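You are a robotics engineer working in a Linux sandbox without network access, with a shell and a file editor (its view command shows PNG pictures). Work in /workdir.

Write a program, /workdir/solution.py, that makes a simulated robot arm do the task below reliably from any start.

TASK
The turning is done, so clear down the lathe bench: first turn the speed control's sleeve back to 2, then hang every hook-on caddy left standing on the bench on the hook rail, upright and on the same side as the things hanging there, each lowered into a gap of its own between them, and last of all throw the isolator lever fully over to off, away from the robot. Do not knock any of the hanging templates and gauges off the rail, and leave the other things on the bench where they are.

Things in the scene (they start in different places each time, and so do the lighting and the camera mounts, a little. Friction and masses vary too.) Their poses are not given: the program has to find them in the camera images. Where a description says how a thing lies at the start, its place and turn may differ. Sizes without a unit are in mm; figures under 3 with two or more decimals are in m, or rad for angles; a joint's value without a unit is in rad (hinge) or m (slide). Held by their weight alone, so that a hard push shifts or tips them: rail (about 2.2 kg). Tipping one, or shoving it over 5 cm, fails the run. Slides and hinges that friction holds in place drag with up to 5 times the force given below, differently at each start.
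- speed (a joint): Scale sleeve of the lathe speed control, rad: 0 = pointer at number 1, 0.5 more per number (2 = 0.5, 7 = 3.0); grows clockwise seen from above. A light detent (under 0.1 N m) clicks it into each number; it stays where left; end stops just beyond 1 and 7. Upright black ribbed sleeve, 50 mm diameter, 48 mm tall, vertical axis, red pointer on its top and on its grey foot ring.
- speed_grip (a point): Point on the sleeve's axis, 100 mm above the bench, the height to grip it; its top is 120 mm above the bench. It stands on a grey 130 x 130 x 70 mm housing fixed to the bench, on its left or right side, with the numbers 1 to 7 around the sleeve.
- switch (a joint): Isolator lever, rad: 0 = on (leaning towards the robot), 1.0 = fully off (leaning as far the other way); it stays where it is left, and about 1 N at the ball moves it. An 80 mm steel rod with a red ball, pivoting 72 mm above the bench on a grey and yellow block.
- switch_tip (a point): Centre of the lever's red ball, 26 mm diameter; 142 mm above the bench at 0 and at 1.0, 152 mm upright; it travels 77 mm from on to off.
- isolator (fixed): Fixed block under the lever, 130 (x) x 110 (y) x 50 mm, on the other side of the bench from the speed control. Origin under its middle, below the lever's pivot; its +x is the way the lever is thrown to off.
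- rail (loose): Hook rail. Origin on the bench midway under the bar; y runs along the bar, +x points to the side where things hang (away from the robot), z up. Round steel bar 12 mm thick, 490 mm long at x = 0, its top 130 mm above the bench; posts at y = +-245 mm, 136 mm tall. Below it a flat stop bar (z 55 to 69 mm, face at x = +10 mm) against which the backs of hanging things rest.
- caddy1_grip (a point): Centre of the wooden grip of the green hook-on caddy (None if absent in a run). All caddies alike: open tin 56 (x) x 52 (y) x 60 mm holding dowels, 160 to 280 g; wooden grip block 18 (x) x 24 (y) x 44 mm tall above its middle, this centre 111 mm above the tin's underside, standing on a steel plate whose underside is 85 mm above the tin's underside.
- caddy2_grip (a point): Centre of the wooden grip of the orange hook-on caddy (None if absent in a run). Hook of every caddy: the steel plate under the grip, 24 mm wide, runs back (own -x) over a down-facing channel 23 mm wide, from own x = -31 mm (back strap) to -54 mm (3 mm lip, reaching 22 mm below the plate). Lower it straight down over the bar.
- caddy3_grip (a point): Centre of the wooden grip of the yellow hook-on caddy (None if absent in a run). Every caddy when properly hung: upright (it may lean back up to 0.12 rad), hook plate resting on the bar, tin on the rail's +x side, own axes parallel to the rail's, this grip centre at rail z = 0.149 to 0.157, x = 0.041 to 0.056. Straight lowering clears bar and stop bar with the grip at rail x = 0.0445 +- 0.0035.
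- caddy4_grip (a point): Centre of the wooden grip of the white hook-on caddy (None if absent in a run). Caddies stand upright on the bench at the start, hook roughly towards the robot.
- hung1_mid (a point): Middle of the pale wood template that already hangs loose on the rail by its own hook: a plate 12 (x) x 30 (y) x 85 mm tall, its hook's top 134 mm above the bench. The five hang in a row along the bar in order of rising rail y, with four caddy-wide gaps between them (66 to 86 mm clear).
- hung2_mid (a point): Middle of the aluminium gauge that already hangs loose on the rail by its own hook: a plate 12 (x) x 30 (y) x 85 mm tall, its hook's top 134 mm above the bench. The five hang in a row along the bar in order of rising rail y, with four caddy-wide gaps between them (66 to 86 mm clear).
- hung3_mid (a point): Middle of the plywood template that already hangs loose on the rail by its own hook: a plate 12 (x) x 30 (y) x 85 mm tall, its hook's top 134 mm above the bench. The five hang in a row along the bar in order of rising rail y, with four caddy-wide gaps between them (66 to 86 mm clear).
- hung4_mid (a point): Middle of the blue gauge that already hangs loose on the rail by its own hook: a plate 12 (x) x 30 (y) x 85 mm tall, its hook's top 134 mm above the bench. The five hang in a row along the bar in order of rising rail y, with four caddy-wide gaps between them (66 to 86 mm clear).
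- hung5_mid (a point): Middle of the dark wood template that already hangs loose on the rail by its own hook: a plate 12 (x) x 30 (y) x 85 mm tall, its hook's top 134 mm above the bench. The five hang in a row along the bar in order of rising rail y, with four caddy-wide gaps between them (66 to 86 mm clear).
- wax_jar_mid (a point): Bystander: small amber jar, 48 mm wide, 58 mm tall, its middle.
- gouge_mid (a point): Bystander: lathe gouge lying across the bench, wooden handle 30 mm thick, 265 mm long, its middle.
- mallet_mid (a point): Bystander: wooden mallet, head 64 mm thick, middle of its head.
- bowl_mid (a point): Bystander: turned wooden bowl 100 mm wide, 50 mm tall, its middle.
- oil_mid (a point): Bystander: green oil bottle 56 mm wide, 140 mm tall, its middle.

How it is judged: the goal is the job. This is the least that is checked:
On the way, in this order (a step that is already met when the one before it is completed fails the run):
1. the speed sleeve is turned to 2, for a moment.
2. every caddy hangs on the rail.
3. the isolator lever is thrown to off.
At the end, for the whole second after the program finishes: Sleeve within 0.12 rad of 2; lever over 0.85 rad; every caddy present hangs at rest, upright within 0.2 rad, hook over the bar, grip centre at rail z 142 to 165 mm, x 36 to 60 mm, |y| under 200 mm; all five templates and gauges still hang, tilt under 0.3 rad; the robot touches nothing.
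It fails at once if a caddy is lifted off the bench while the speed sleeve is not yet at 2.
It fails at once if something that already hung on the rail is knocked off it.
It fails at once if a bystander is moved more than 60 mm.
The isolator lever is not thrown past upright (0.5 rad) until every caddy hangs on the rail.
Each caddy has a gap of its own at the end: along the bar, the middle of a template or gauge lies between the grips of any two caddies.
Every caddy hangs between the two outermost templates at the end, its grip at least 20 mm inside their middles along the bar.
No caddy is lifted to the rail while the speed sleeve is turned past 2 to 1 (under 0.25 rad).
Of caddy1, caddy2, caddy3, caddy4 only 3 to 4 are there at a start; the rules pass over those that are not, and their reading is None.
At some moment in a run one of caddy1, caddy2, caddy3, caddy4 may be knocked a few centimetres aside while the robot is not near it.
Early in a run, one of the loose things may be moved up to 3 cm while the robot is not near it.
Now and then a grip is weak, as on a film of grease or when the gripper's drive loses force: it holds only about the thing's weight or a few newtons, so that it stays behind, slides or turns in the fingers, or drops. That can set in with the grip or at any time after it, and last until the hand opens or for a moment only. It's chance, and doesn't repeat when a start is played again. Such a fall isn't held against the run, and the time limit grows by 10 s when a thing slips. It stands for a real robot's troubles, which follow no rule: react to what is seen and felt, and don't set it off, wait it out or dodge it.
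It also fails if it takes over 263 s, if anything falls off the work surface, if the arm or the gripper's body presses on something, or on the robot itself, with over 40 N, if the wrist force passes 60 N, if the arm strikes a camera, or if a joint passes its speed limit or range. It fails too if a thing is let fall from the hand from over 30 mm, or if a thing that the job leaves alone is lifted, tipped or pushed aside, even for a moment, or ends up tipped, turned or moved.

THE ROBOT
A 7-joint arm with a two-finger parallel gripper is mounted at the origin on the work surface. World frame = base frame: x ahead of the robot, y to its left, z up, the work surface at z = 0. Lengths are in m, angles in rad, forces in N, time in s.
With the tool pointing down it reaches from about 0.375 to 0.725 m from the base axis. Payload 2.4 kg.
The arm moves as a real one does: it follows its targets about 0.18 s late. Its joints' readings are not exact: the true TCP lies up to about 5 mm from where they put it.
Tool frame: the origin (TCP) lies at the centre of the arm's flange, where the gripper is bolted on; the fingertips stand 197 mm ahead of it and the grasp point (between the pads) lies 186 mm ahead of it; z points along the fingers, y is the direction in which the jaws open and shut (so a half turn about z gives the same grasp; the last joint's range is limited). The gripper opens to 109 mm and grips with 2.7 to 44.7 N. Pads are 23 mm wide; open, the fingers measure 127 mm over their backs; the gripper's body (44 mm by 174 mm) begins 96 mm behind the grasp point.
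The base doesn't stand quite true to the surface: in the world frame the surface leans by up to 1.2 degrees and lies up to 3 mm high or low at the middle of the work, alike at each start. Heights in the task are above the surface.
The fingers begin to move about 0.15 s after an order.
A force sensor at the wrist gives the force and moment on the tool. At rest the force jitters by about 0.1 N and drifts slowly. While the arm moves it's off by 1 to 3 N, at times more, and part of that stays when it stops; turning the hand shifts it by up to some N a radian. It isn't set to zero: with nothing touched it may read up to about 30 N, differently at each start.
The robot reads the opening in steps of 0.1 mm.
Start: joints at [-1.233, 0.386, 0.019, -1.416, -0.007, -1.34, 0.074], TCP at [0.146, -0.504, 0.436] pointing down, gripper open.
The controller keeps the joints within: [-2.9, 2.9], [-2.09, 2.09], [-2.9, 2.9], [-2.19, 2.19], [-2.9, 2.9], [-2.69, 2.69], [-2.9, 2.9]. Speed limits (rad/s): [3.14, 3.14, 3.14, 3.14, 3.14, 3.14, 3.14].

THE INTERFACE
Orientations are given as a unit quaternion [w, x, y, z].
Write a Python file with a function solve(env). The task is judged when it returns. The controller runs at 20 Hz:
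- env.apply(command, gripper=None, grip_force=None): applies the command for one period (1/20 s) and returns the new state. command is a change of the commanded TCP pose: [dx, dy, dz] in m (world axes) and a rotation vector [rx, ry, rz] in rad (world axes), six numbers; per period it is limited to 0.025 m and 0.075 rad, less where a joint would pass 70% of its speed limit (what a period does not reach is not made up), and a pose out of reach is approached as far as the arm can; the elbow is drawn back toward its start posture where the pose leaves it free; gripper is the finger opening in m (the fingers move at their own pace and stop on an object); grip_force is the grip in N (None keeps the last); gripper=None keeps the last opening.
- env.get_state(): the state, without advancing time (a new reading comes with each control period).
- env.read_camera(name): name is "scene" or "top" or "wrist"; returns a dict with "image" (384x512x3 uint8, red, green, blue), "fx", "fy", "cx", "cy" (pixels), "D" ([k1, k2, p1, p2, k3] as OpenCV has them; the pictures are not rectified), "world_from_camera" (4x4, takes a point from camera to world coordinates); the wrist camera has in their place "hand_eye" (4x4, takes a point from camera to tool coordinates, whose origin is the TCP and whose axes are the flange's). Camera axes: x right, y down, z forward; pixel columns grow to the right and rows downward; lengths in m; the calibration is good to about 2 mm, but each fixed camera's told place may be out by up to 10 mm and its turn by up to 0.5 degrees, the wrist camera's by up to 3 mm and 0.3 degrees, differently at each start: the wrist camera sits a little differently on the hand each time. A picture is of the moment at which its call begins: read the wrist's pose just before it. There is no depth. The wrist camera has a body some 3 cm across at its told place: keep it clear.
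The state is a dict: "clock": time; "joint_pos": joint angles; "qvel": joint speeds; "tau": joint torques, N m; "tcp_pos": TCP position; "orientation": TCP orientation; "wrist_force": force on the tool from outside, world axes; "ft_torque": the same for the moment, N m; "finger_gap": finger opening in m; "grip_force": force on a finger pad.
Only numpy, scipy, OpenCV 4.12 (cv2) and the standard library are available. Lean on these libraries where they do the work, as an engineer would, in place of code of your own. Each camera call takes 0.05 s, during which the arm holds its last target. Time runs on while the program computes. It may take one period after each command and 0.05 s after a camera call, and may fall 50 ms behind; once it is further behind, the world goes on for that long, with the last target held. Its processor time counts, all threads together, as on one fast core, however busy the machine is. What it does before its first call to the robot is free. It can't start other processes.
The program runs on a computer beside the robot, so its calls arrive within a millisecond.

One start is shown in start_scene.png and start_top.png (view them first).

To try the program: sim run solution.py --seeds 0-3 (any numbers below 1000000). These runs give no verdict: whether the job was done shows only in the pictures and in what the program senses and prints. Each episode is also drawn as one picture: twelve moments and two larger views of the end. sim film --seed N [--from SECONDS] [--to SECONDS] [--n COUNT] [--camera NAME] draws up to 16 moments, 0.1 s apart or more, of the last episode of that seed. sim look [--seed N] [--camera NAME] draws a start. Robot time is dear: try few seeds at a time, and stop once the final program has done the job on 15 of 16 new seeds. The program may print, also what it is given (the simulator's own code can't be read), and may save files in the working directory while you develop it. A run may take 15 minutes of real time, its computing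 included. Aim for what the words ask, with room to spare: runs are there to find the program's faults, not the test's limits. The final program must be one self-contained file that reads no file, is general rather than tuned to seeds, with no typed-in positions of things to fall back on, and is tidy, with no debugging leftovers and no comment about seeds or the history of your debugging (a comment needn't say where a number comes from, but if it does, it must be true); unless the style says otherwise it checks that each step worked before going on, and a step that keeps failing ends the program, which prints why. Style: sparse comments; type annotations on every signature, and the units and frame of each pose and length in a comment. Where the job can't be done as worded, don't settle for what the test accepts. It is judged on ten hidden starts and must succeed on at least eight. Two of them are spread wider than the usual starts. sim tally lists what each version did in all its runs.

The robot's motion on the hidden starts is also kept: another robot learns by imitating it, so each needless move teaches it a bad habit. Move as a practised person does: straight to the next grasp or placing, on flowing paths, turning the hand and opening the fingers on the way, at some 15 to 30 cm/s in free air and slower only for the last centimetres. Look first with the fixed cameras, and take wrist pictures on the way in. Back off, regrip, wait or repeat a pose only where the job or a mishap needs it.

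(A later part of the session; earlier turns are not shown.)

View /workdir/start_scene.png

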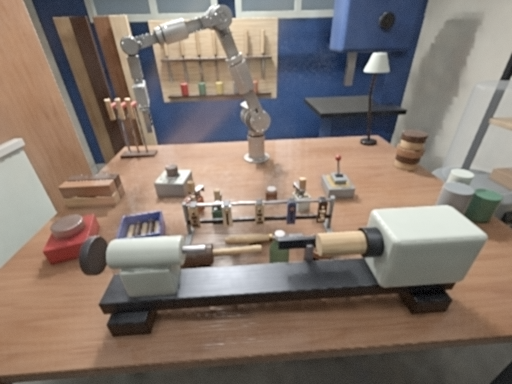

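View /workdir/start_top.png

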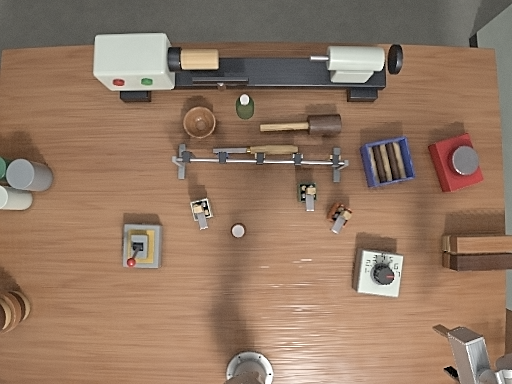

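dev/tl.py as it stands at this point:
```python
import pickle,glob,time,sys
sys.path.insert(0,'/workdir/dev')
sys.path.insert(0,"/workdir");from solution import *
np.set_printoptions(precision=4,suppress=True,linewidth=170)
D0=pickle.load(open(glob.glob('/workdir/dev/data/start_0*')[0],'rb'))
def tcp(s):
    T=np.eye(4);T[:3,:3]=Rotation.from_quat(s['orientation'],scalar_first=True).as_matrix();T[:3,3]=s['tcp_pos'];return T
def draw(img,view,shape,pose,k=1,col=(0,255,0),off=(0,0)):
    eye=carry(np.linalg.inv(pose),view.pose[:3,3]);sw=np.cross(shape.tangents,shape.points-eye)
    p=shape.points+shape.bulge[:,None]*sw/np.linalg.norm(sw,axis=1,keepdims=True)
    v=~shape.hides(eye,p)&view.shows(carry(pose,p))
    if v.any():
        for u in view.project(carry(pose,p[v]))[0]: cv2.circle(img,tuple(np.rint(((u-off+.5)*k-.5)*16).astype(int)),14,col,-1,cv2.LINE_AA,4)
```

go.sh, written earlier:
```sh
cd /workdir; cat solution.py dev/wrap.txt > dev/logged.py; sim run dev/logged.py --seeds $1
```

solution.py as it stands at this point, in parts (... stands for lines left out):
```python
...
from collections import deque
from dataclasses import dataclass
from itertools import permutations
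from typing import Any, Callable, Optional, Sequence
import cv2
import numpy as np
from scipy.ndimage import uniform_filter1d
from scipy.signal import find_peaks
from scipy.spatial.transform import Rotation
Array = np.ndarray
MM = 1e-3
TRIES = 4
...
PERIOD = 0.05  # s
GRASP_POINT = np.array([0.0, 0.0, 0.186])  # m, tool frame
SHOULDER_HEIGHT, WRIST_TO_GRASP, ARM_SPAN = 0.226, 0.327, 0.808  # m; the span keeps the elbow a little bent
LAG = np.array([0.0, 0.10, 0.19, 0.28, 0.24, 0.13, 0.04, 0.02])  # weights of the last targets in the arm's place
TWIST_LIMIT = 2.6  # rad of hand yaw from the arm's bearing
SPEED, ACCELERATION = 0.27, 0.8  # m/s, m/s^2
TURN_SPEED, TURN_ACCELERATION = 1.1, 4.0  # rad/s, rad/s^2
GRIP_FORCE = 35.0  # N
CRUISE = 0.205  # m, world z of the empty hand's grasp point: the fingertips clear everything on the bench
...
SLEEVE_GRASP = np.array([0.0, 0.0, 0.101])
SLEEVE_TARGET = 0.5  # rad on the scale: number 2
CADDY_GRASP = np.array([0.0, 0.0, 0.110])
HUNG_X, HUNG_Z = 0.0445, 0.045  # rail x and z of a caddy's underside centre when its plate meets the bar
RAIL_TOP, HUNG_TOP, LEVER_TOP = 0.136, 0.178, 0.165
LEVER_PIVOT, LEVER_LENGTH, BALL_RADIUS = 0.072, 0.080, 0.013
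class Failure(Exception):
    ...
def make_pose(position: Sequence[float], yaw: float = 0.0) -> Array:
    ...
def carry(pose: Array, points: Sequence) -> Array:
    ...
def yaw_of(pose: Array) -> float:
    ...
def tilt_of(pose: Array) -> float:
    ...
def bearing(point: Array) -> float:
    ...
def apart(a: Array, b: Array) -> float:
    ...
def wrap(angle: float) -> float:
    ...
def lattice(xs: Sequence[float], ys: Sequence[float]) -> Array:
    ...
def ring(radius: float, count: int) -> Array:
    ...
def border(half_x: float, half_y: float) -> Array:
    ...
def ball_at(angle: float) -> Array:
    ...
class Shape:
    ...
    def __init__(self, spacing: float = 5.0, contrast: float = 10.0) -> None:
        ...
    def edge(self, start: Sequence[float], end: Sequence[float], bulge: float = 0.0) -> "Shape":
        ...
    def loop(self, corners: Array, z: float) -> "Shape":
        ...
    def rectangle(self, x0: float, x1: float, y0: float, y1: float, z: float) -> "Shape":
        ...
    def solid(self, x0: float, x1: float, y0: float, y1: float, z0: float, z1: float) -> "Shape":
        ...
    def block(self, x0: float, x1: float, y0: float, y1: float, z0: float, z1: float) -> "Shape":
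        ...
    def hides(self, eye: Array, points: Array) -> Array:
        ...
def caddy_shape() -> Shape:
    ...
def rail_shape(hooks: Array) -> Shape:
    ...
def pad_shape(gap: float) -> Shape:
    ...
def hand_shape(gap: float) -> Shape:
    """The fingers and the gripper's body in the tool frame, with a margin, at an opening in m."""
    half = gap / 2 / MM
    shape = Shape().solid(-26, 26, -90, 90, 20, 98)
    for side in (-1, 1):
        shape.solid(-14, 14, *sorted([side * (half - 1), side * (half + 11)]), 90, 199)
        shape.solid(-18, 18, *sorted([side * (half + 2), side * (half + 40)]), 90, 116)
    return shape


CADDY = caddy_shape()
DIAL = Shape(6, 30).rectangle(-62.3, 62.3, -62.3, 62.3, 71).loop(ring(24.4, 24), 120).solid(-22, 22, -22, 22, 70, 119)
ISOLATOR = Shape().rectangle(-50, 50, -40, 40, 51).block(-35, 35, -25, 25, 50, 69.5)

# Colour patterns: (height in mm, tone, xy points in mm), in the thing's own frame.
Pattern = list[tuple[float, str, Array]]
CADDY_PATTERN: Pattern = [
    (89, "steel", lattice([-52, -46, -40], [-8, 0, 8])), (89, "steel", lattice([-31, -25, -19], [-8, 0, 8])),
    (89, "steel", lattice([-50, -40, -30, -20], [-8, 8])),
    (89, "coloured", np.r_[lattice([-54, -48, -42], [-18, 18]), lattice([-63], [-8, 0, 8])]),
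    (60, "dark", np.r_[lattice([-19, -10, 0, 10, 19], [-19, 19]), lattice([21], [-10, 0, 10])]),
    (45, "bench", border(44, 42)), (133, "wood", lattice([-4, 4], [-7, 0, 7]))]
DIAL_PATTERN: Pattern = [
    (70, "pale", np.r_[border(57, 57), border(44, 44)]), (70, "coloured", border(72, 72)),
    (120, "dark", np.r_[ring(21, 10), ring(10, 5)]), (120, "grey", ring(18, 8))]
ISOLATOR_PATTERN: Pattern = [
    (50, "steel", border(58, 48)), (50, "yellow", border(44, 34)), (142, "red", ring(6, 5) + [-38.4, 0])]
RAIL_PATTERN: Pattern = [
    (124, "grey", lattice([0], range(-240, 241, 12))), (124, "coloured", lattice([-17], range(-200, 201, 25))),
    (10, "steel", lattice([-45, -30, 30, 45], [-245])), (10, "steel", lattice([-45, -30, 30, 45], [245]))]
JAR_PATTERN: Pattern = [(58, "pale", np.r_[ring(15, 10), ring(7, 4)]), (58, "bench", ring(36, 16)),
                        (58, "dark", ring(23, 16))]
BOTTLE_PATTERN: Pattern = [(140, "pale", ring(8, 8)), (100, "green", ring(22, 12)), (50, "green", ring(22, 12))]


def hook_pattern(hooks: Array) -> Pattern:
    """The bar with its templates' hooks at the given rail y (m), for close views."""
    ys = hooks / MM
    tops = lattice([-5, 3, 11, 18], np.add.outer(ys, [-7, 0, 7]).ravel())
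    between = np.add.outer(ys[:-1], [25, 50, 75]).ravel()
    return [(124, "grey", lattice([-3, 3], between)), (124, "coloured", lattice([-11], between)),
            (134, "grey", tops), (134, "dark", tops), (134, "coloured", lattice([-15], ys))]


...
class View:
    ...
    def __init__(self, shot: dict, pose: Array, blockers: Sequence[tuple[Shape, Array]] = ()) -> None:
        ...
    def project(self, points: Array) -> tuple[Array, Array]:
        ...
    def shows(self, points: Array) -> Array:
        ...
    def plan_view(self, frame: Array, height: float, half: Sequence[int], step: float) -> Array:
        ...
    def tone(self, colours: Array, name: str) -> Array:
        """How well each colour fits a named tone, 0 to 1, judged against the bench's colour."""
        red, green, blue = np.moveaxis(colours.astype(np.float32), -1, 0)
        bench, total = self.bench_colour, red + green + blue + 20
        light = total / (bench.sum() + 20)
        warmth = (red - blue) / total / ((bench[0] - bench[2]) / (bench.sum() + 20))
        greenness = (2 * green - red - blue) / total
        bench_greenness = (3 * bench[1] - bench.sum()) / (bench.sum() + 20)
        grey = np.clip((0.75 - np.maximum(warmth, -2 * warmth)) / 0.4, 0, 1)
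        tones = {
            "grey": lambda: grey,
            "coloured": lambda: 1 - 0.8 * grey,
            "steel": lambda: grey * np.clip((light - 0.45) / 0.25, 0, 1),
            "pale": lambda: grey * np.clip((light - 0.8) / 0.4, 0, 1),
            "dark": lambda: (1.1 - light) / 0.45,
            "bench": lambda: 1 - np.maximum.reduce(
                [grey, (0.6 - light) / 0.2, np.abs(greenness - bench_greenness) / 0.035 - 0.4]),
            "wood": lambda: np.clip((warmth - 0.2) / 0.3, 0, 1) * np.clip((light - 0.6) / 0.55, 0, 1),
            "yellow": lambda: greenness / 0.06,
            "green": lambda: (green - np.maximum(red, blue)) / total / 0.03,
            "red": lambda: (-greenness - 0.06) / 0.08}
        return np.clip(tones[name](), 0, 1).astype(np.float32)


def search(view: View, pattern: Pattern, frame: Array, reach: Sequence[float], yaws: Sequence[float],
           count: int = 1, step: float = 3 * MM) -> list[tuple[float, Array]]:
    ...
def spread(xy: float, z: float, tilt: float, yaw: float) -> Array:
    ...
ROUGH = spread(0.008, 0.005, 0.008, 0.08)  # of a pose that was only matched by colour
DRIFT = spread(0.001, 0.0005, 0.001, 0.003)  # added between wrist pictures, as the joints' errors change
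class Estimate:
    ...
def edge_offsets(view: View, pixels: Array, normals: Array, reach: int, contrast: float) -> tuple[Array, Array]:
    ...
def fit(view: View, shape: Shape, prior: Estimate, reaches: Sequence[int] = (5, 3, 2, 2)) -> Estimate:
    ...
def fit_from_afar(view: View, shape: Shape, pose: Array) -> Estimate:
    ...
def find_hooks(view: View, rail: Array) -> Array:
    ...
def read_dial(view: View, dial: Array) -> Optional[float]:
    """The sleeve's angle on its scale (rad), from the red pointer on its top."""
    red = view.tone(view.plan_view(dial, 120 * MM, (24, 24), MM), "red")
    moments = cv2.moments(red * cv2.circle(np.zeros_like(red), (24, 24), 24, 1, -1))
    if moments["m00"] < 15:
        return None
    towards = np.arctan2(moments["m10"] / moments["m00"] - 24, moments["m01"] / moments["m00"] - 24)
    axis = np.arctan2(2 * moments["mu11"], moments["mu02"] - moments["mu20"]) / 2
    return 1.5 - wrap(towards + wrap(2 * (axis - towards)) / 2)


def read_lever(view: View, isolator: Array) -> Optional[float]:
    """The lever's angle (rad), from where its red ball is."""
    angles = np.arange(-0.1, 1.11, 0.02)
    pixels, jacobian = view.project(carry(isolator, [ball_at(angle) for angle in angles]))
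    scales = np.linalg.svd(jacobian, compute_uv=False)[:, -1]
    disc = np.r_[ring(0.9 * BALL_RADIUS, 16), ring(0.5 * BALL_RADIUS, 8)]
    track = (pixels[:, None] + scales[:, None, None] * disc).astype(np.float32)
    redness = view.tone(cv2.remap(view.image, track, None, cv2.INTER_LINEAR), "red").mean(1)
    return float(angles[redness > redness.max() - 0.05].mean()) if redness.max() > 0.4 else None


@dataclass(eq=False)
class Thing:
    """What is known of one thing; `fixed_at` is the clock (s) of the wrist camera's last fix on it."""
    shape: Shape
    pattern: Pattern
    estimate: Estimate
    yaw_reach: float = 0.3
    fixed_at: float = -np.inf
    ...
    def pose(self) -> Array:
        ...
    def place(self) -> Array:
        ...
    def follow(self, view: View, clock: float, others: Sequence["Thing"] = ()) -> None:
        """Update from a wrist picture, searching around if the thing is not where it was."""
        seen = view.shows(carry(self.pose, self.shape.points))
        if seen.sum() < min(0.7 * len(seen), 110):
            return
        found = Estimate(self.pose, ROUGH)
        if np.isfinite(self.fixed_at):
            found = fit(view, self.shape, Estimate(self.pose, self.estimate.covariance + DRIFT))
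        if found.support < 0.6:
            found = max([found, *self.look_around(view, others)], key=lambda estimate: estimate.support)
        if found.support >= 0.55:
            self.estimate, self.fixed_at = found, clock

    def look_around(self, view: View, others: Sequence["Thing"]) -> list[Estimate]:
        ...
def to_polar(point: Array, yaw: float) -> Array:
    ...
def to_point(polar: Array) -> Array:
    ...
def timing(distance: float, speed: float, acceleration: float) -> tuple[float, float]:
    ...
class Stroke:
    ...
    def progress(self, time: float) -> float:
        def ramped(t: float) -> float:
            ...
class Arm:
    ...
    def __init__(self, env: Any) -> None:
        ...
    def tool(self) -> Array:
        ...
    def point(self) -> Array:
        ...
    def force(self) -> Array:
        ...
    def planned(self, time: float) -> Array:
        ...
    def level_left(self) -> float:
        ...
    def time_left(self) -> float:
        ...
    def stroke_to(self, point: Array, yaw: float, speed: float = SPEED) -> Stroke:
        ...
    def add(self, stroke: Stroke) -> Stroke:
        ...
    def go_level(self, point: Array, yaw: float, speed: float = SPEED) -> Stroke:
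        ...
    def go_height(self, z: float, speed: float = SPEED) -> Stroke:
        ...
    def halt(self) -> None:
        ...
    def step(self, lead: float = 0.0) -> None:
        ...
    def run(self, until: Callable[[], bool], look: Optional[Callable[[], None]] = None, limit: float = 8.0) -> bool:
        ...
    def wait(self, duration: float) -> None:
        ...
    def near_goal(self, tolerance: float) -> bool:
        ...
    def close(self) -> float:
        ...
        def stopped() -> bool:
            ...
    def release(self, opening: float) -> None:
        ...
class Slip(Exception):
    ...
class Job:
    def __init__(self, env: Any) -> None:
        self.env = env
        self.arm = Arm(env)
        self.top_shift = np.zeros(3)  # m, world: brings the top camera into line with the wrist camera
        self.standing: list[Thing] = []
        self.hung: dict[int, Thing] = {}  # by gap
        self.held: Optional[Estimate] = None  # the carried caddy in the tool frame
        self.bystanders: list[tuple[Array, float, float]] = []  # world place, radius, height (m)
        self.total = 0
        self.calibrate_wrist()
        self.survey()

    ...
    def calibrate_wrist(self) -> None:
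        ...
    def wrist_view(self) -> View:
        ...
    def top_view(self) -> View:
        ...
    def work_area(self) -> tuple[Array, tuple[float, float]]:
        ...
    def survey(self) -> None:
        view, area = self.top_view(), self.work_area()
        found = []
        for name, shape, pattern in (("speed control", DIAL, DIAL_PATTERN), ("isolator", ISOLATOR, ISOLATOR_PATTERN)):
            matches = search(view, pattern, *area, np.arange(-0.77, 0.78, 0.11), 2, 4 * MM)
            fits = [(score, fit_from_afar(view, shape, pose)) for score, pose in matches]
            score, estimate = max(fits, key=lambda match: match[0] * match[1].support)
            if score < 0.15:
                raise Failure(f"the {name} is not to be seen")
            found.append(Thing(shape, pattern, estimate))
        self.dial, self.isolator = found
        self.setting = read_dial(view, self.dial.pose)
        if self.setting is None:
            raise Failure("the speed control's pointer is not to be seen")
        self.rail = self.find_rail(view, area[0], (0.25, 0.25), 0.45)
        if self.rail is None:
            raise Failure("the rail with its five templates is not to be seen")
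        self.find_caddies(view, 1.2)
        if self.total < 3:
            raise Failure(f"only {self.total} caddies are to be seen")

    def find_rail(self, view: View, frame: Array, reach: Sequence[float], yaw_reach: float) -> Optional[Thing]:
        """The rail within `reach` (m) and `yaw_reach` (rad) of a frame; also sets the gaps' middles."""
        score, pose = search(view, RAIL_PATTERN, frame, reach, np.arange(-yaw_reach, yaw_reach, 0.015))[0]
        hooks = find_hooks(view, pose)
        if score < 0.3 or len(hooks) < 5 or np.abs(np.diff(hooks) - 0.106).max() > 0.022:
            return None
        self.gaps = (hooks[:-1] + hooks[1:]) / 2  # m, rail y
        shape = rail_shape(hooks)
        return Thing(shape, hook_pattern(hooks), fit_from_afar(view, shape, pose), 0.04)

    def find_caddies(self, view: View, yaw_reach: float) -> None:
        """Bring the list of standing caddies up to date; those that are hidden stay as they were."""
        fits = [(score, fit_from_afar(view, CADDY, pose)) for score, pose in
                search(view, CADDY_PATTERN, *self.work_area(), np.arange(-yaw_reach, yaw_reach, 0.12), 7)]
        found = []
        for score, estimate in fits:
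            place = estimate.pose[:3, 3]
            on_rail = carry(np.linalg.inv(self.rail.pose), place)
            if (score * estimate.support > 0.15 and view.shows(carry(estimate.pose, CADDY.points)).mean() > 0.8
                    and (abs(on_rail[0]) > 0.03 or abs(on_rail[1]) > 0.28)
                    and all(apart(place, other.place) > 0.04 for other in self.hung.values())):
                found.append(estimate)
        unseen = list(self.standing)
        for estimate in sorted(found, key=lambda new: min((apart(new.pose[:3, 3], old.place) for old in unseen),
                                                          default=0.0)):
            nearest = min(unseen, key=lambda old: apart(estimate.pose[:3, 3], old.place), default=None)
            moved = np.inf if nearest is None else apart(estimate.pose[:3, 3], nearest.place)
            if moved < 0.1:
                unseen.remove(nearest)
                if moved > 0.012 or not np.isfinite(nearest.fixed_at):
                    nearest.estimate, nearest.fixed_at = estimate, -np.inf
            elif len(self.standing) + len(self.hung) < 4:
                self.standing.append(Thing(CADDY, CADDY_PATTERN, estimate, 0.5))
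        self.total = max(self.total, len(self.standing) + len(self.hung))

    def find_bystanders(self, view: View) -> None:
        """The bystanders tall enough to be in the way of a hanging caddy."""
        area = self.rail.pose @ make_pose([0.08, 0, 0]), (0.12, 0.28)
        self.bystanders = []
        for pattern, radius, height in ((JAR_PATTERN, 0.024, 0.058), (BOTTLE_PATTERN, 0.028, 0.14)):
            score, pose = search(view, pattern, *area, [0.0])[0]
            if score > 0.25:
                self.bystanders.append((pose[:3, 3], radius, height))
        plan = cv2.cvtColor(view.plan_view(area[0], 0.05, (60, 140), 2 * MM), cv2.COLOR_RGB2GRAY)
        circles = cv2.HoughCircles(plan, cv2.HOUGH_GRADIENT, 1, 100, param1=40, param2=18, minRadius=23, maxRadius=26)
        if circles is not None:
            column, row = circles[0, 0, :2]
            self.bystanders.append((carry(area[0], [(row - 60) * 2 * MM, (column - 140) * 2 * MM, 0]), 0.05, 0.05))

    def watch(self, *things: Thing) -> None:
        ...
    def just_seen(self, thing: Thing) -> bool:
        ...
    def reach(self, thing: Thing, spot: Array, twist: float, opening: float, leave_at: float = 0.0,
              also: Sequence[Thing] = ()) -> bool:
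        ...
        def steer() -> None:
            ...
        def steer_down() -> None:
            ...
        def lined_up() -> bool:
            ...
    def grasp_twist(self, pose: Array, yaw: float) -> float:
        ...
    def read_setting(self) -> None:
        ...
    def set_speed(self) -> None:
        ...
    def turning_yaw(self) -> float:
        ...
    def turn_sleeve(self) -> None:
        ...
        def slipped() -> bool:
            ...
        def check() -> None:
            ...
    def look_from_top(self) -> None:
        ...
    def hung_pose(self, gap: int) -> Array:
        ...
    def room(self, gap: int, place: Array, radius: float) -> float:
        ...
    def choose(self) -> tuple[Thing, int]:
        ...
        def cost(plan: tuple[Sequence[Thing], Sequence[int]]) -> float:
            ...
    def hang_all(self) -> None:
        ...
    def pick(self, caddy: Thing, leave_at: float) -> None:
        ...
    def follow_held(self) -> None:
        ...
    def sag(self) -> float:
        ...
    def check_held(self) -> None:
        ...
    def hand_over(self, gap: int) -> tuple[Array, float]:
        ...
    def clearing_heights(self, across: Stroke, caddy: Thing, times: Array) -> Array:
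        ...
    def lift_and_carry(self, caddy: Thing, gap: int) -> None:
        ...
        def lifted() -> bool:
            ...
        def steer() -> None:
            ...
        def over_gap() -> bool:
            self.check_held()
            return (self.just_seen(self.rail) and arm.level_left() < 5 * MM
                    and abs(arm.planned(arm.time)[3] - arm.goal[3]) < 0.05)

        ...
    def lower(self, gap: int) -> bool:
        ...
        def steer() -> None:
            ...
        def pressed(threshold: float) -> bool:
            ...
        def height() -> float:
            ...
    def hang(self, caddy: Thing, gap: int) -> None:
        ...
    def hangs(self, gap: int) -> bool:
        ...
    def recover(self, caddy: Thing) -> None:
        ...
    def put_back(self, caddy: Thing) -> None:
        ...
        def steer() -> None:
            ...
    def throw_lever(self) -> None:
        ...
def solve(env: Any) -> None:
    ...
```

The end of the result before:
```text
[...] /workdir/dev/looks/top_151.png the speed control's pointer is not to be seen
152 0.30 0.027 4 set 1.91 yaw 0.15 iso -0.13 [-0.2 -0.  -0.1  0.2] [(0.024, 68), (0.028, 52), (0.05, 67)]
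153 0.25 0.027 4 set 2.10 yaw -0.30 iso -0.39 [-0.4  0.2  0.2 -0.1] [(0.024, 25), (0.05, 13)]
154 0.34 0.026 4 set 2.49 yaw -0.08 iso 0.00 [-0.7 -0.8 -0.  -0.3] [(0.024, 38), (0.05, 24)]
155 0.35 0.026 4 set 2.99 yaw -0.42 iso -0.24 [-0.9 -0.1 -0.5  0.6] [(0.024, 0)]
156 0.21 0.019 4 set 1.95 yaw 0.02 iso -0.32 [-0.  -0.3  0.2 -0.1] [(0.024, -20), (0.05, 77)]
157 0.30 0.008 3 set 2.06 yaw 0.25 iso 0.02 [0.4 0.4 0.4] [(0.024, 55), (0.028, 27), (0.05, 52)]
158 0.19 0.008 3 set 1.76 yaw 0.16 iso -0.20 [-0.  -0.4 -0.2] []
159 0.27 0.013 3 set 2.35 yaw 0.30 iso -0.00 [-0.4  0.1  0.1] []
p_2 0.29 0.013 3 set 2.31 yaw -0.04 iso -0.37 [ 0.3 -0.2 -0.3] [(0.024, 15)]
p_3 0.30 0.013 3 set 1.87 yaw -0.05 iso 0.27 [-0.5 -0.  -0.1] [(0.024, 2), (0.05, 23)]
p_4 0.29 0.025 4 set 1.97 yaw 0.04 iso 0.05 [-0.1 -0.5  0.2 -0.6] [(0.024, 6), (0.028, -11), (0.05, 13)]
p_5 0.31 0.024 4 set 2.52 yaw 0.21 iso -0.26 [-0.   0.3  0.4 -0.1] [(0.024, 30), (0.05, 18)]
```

```bash
cd /workdir/dev; cat > t10.py <<'E'
from tl import *
JP=[(58,"pale",ring(16,12)),(58,"pale",ring(9,8)),(58,"pale",ring(14,4)),(58,"coloured",ring(29,16)),(58,"bench",ring(36,16))]
BP=[(140,"pale",ring(8,8)),(100,"green",ring(21,12)),(50,"green",ring(21,12))]
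c=[];J=[];B=[]
for f in sorted(glob.glob('/workdir/dev/looks/top_*')):
    sh=dict(D0['top']);sh['image']=cv2.imread(f)[:,:,::-1].copy();v=View(sh,sh['world_from_camera']);A=make_pose([.55,0,0]),(.35,.6)
    J.append([s for s,p in search(v,JP,*A,[0.],2)]);B.append([s for s,p in search(v,BP,*A,[0.],2)])
    m=search(v,DIAL_PATTERN,make_pose([.5,0,0]),(.3,.6),np.arange(-0.77,0.78,0.11),2,.004);e=[fit_from_afar(v,DIAL,p) for s,p in m]
    if m[0][0]<.55 or e[0].support<.5:
        print(f,[(round(s,2),round(x.support,2)) for (s,p),x in zip(m,e)]);im=sh['image'][:,:,::-1].copy()
        for x,col in zip(e,[(0,255,0),(0,0,255)]):draw(im,v,DIAL,x.pose,1,col)
        c.append(im)
print(np.percentile(J,[0,5,50,95,100],axis=0),np.percentile(B,[0,5,50,95,100],axis=0))
cv2.imwrite('a.png',np.hstack(c[:4]))
E
python3 t10.py
```

View /workdir/dev/a.png

```text
/workdir/dev/looks/top_106.png [(0.33, 0.17), (0.3, 0.44)]
[[0.4371 0.3315]
 [0.6124 0.345 ]
 [0.8726 0.3959]
 [0.9873 0.5099]
 [0.9964 0.5848]] [[0.0339 0.0005]
 [0.0656 0.0049]
 [0.1913 0.0737]
 [0.6627 0.1534]
 [0.7157 0.1979]]
```

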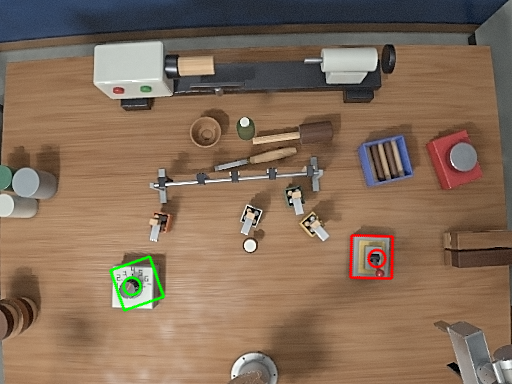

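```bash
cd /workdir; python3 - <<'E'
s=open('solution.py').read()
def rep(a,b):
    global s
    assert s.count(a)==1,(s.count(a),a); s=s.replace(a,b)
rep('''    (70, "pale", np.r_[border(57, 57), border(44, 44)]), (70, "coloured", border(72, 72)),
    (120, "dark", np.r_[ring(21, 10), ring(10, 5)]), (120, "grey", ring(18, 8))]''','''    (70, "pale", border(57, 57)), (70, "pale", border(44, 34)), (70, "coloured", border(72, 72)),
    (95, "dark", ring(25, 12)), (120, "grey", ring(18, 8))]''')
a=s.index('JAR_PATTERN: ');b=s.index('\n\ndef hook_pattern')
s=s[:a]+'''JAR_PATTERN: Pattern = [
    (58, "pale", ring(16, 12)), (58, "pale", ring(9, 8)), (58, "coloured", ring(29, 16)), (58, "bench", ring(36, 16))]
BOTTLE_PATTERN: Pattern = [(140, "pale", ring(8, 8)), (50, "green", ring(23, 12)), (50, "dark", ring(23, 12))]
'''+s[b:]
rep('''(green - np.maximum(red, blue)) / total / 0.03''','''(greenness - bench_greenness) / 0.06''')
rep('''score > 0.25:
                self.bys''','''score > least:
                self.bys''')
rep('''for pattern, radius, height in ((JAR_PATTERN, 0.024, 0.058), (BOTTLE_PATTERN, 0.028, 0.14)):''','''for pattern, least, radius, height in ((JAR_PATTERN, 0.55, 0.024, 0.058), (BOTTLE_PATTERN, 0.3, 0.028, 0.14)):''')
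rep('''        self.setting = read_dial(view, self.dial.pose)
        if self.setting is None:
            raise Failure("the speed control's pointer is not to be seen")
''','')
rep('''        self.total = 0
''','''        self.total = 0
        self.setting = 3.0  # rad: the end of the scale, until the pointer has been read
''')
rep('''    red = view.tone(view.plan_view(dial, 120 * MM, (24, 24), MM), "red")
    moments = cv2.moments(red * cv2.circle(np.zeros_like(red), (24, 24), 24, 1, -1))
    if moments["m00"] < 15:
        return None
''','''    redness = cv2.cvtColor(view.plan_view(dial, 120 * MM, (24, 24), MM), cv2.COLOR_RGB2Lab)[..., 1].astype(np.float32)
    redness = (redness - np.median(redness)) * cv2.circle(np.zeros_like(redness), (24, 24), 22, 1, -1)
    if redness.max() < 8:
        return None
    moments = cv2.moments(np.maximum(redness - 0.5 * redness.max(), 0))
''')
open('solution.py','w').write(s)
E
cd dev; sed -i 's/^JP=.*/JP=JAR_PATTERN/;s/^BP=.*/BP=BOTTLE_PATTERN/;s/^cv2.imwrite.*/print(np.percentile(Dd,[0,5,50,100],axis=0))/;s/^c=\[\];/Dd=[];c=[];/;s/    if m\[0\]\[0\]<.55 or/    Dd.append([m[0][0],m[1][0],e[0].support])\n    if m[0][0]<.3 or/' t10.py; python3 t10.py; bash go.sh 0
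```

```text
[[0.443  0.363 ]
 [0.6147 0.3853]
 [0.8726 0.4695]
 [0.9873 0.5782]
 [0.9964 0.6435]] [[0.6602 0.2359]
 [0.7003 0.2954]
 [0.7711 0.3844]
 [0.8166 0.5251]
 [0.8308 0.6349]]
[[0.5083 0.0517 0.5463]
 [0.5592 0.0598 0.6898]
 [0.6291 0.0823 0.8611]
 [0.742  0.1452 0.9259]]
seed 0: stopped at 125.65 s: the program stopped with an error, or used up its computing time (125.65 s, 0.6 s of it while the program computed)
  peaks (forces smoothed over 0.04 s; joint_speed as a share of its limit): {'wrist_N': 8.8, 'joint_speed': 0.41}
  printed:
    Traceback (most recent call last):
      File "/workdir/dev/logged.py", line 1145, in solve
        pickle.dump((e.log,e.pics),open(n,'wb'))
        ~~~~~~~~~~~^^^^^^^^^^^^^^^^^^^^^^^^^^^^^
    OSError: [Errno 27] File too large
    DBG held [ -2.1  -1.2 293.1] 0.95 rail [623.4 -57.4  -8.7] 0.79
    DBG touch 3.3 [-1.3  0.7  7.8]
    DBG hung 11.4: x 46.3 y -1.4 z 155.3 tilt 0.039 sup 0.72
    DBG held [ -0.5  -0.7 293.8] 0.82 rail [622.  -56.7  -7.1] 0.91
    DBG touch 3.1 [ 0.4 -0.9  5.2]
    DBG hung 17.3: x 46.5 y -0.8 z 155.3 tilt 0.042 sup 0.60
    DBG held [-2.000e-01 -6.000e-01  2.925e+02] 0.86 rail [621.9 -56.8  -7.8] 0.61
    DBG touch 2.2 [ 0.3 -0.2  5.8]
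    DBG hung 22.9: x 47.7 y 0.2 z 154.7 tilt 0.067 sup 0.73
    Mishap at 29.5 s: the rail is not where it was.
    Mishap at 41.4 s: the rail is not where it was.
    Mishap at 53.4 s: the rail is not where it was.
    Mishap at 65.4 s: the rail is not where it was.
    Mishap at 77.3 s: the rail is not where it was.
    Mishap at 89.4 s: the rail is not where it was.
    Mishap at 101.5 s: the rail is not where it was.
    Mishap at 113.5 s: the rail is not where it was.
    Mishap at 125.7 s: the rail is not where it was.
    Stopped: too many mishaps with the caddies, the last being that the rail is not where it was.
    /workdir/dev/data/run_20126405.pkl clock 125.7
seed 0 drawn, picture: /workdir/pics/film_4_0.png
1 run
```

View /workdir/pics/film_4_0.png

```bash
cd /workdir; ls -la dev/data; df -h . | tail -1; wc -l solution.py; sim film --seed 0 --from 24 --to 30 --n 12 --camera wrist
```

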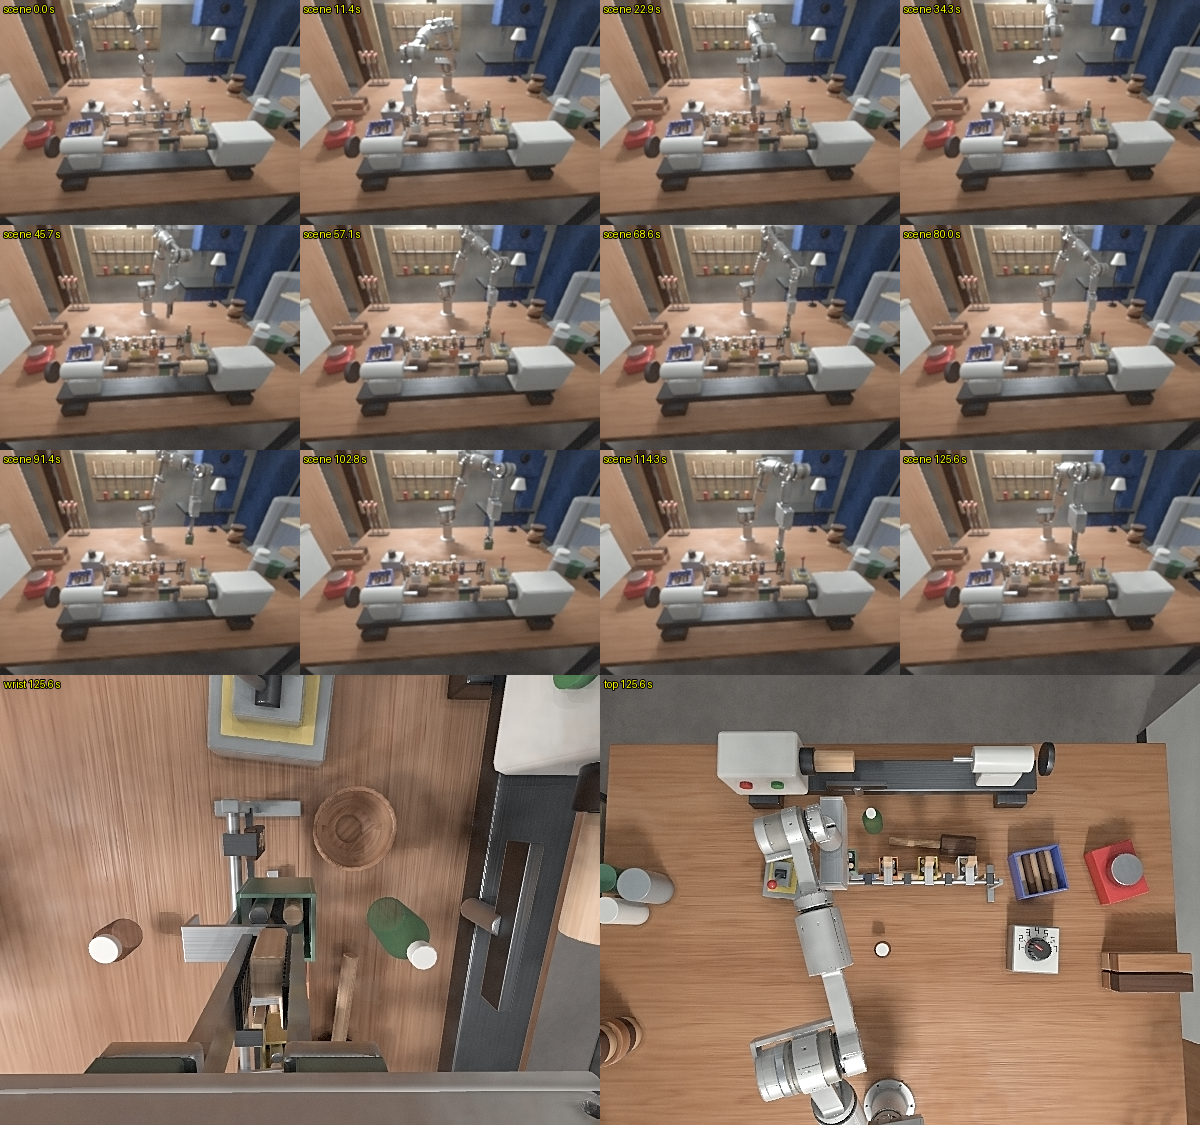

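```text
total 83656
drwxr-xr-x 2 agent agent     4096 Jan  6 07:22 .
drwxr-xr-x 4 agent agent     4096 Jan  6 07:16 ..
-rw-r--r-- 1 agent agent 14998998 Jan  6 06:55 probe1.pkl
-rw-r--r-- 1 agent agent 67108864 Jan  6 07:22 run_20126405.pkl
-rw-r--r-- 1 agent agent  1771325 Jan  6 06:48 start_0_23896.pkl
-rw-r--r-- 1 agent agent  1771325 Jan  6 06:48 start_1_24012.pkl
/dev/vda        252G  2.5G   79G   4% /
1128 solution.py
picture: /workdir/pics/part_0_0.png
```

```bash
cd /workdir; rm dev/data/run_*; python3 - <<'E'
s=open('solution.py').read()
def rep(a,b):
    global s
    assert s.count(a)==1,(s.count(a),a); s=s.replace(a,b)
rep('''    yaw_reach: float = 0.3
''','''    least_seen: float = 0.7  # share of the shape that must be in view
    yaw_reach: float = 0.3
''')
rep('''        seen = view.shows(carry(self.pose, self.shape.points))
        if seen.sum() < min(0.7 * len(seen), 110):
            return
''','''        seen = view.shows(carry(self.pose, self.shape.points)).mean()
        if seen < self.least_seen:
            return
''')
rep("        if found.support < 0.6:\n            found = max([found, *self","        if found.support < 0.6 and seen > 0.3:\n            found = max([found, *self")
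rep("fit_from_afar(view, shape, pose), 0.04)","fit_from_afar(view, shape, pose), 0.12, 0.04)")
rep("CADDY_PATTERN, estimate, 0.5))","CADDY_PATTERN, estimate, 0.55, 0.5))")
rep("(JAR_PATTERN, 0.55, 0.024, 0.058), (BOTTLE_PATTERN, 0.3,","(JAR_PATTERN, 0.6, 0.024, 0.058), (BOTTLE_PATTERN, 0.6,")
rep("return (self.just_seen(self.rail) and arm.level_left() < 5 * MM","return (arm.state[\"clock\"] - self.rail.fixed_at < 2.0 and arm.level_left() < 5 * MM")
open('solution.py','w').write(s)
w=open('dev/wrap.txt').read()
w=w.replace("        st=s.e.apply(","        if s.log and s.log[-1][2]['clock']>75: raise RuntimeError('dev time cap')\n        st=s.e.apply(")
w=w.replace("    pickle.dump(","    for _,_,c in e.pics: c['image']=cv2.imencode('.jpg',c['image'][:,:,::-1],[cv2.IMWRITE_JPEG_QUALITY,99,cv2.IMWRITE_JPEG_SAMPLING_FACTOR,cv2.IMWRITE_JPEG_SAMPLING_FACTOR_444])[1]\n    pickle.dump(")
open('dev/wrap.txt','w').write(w)
E
cat >> dev/tl.py <<'E'
def load(n):
    log,pics=pickle.load(open(glob.glob('/workdir/dev/data/run_*%s*'%n)[0],'rb'))
    for _,_,c in pics: c['image']=cv2.imdecode(c['image'],1)[:,:,::-1].copy()
    return log,pics
E
cat > dev/tr.py <<'E'
from tl import *
log,pics=load(sys.argv[1]);a,b=map(float,sys.argv[2:4]);k=int(sys.argv[4]) if len(sys.argv)>4 else 1
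np.set_printoptions(precision=1)
for c,g,s in log[::k]:
    if a<=s['clock']<=b:
        T=tcp(s);print('%.2f'%s['clock'],carry(T,GRASP_POINT)*1e3,'yaw %.3f tilt %.3f'%(yaw_of(T),np.arccos(-T[2,2])),'cmd',c[:3]*1e3,'F',T[:3,:3].T@s['wrist_force'],'M',np.round(T[:3,:3].T@s['ft_torque']*100),'gap %.1f %.1f'%(s['finger_gap']*1e3,s['grip_force']))
E
cat > dev/sheet.py <<'E'
from tl import *
log,pics=load(sys.argv[1]);a,b=map(float,sys.argv[2:4]);c=[]
P=[p for p in pics if a<=p[1]['clock']<=b];P=P[::max(1,-(-len(P)//12))]
for n,s,p in P:
    i=p['image'][:,:,::-1].copy();cv2.putText(i,'%.2f'%s['clock'],(5,20),0,.7,(0,255,255),2);c.append(i)
c+=[c[0]*0]*(-len(c)%3);cv2.imwrite('/workdir/dev/a.png',np.vstack([np.hstack(c[i:i+3]) for i in range(0,len(c),3)]))
E
bash dev/go.sh 1
```

```text
seed 1: ran (28.85 s, 0.25 s of it while the program computed)
  peaks (forces smoothed over 0.04 s; joint_speed as a share of its limit): {'wrist_N': 12.25, 'joint_speed': 0.37}
  printed:
    DBG held [ -1.6  -0.  293.4] 0.82 rail [634.6  21.1  -5.7] 0.56
    DBG touch -0.8 [-0.3 -0.6  4.6]
    DBG hung 11.6: x 47.8 y 8.8 z 154.2 tilt 0.073 sup 0.66
    DBG held [ -1.6  -0.  292.2] 0.83 rail [633.3  21.7  -6.1] 0.72
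    DBG touch 0.1 [0.3 0.6 6. ]
    DBG hung 16.8: x 45.3 y 2.5 z 155.2 tilt 0.042 sup 0.52
    DBG held [ -0.6  -0.4 293.8] 0.81 rail [632.1  22.4  -6.3] 0.78
    DBG touch -0.6 [-0.7 -0.4  4.8]
    DBG hung 22.4: x 46.5 y 1.5 z 154.5 tilt 0.058 sup 0.63
    DBG lever [ 16.5  -2.4 136.7] [-0.6 -9.3 -1.2]
    DBG lever angle 1.0100000000000002
    Done: speed at 2, 3 caddies hung, isolator off.
    /workdir/dev/data/run_20247206.pkl clock 27.4
seed 1 drawn, picture: /workdir/pics/film_5_1.png
1 run
```

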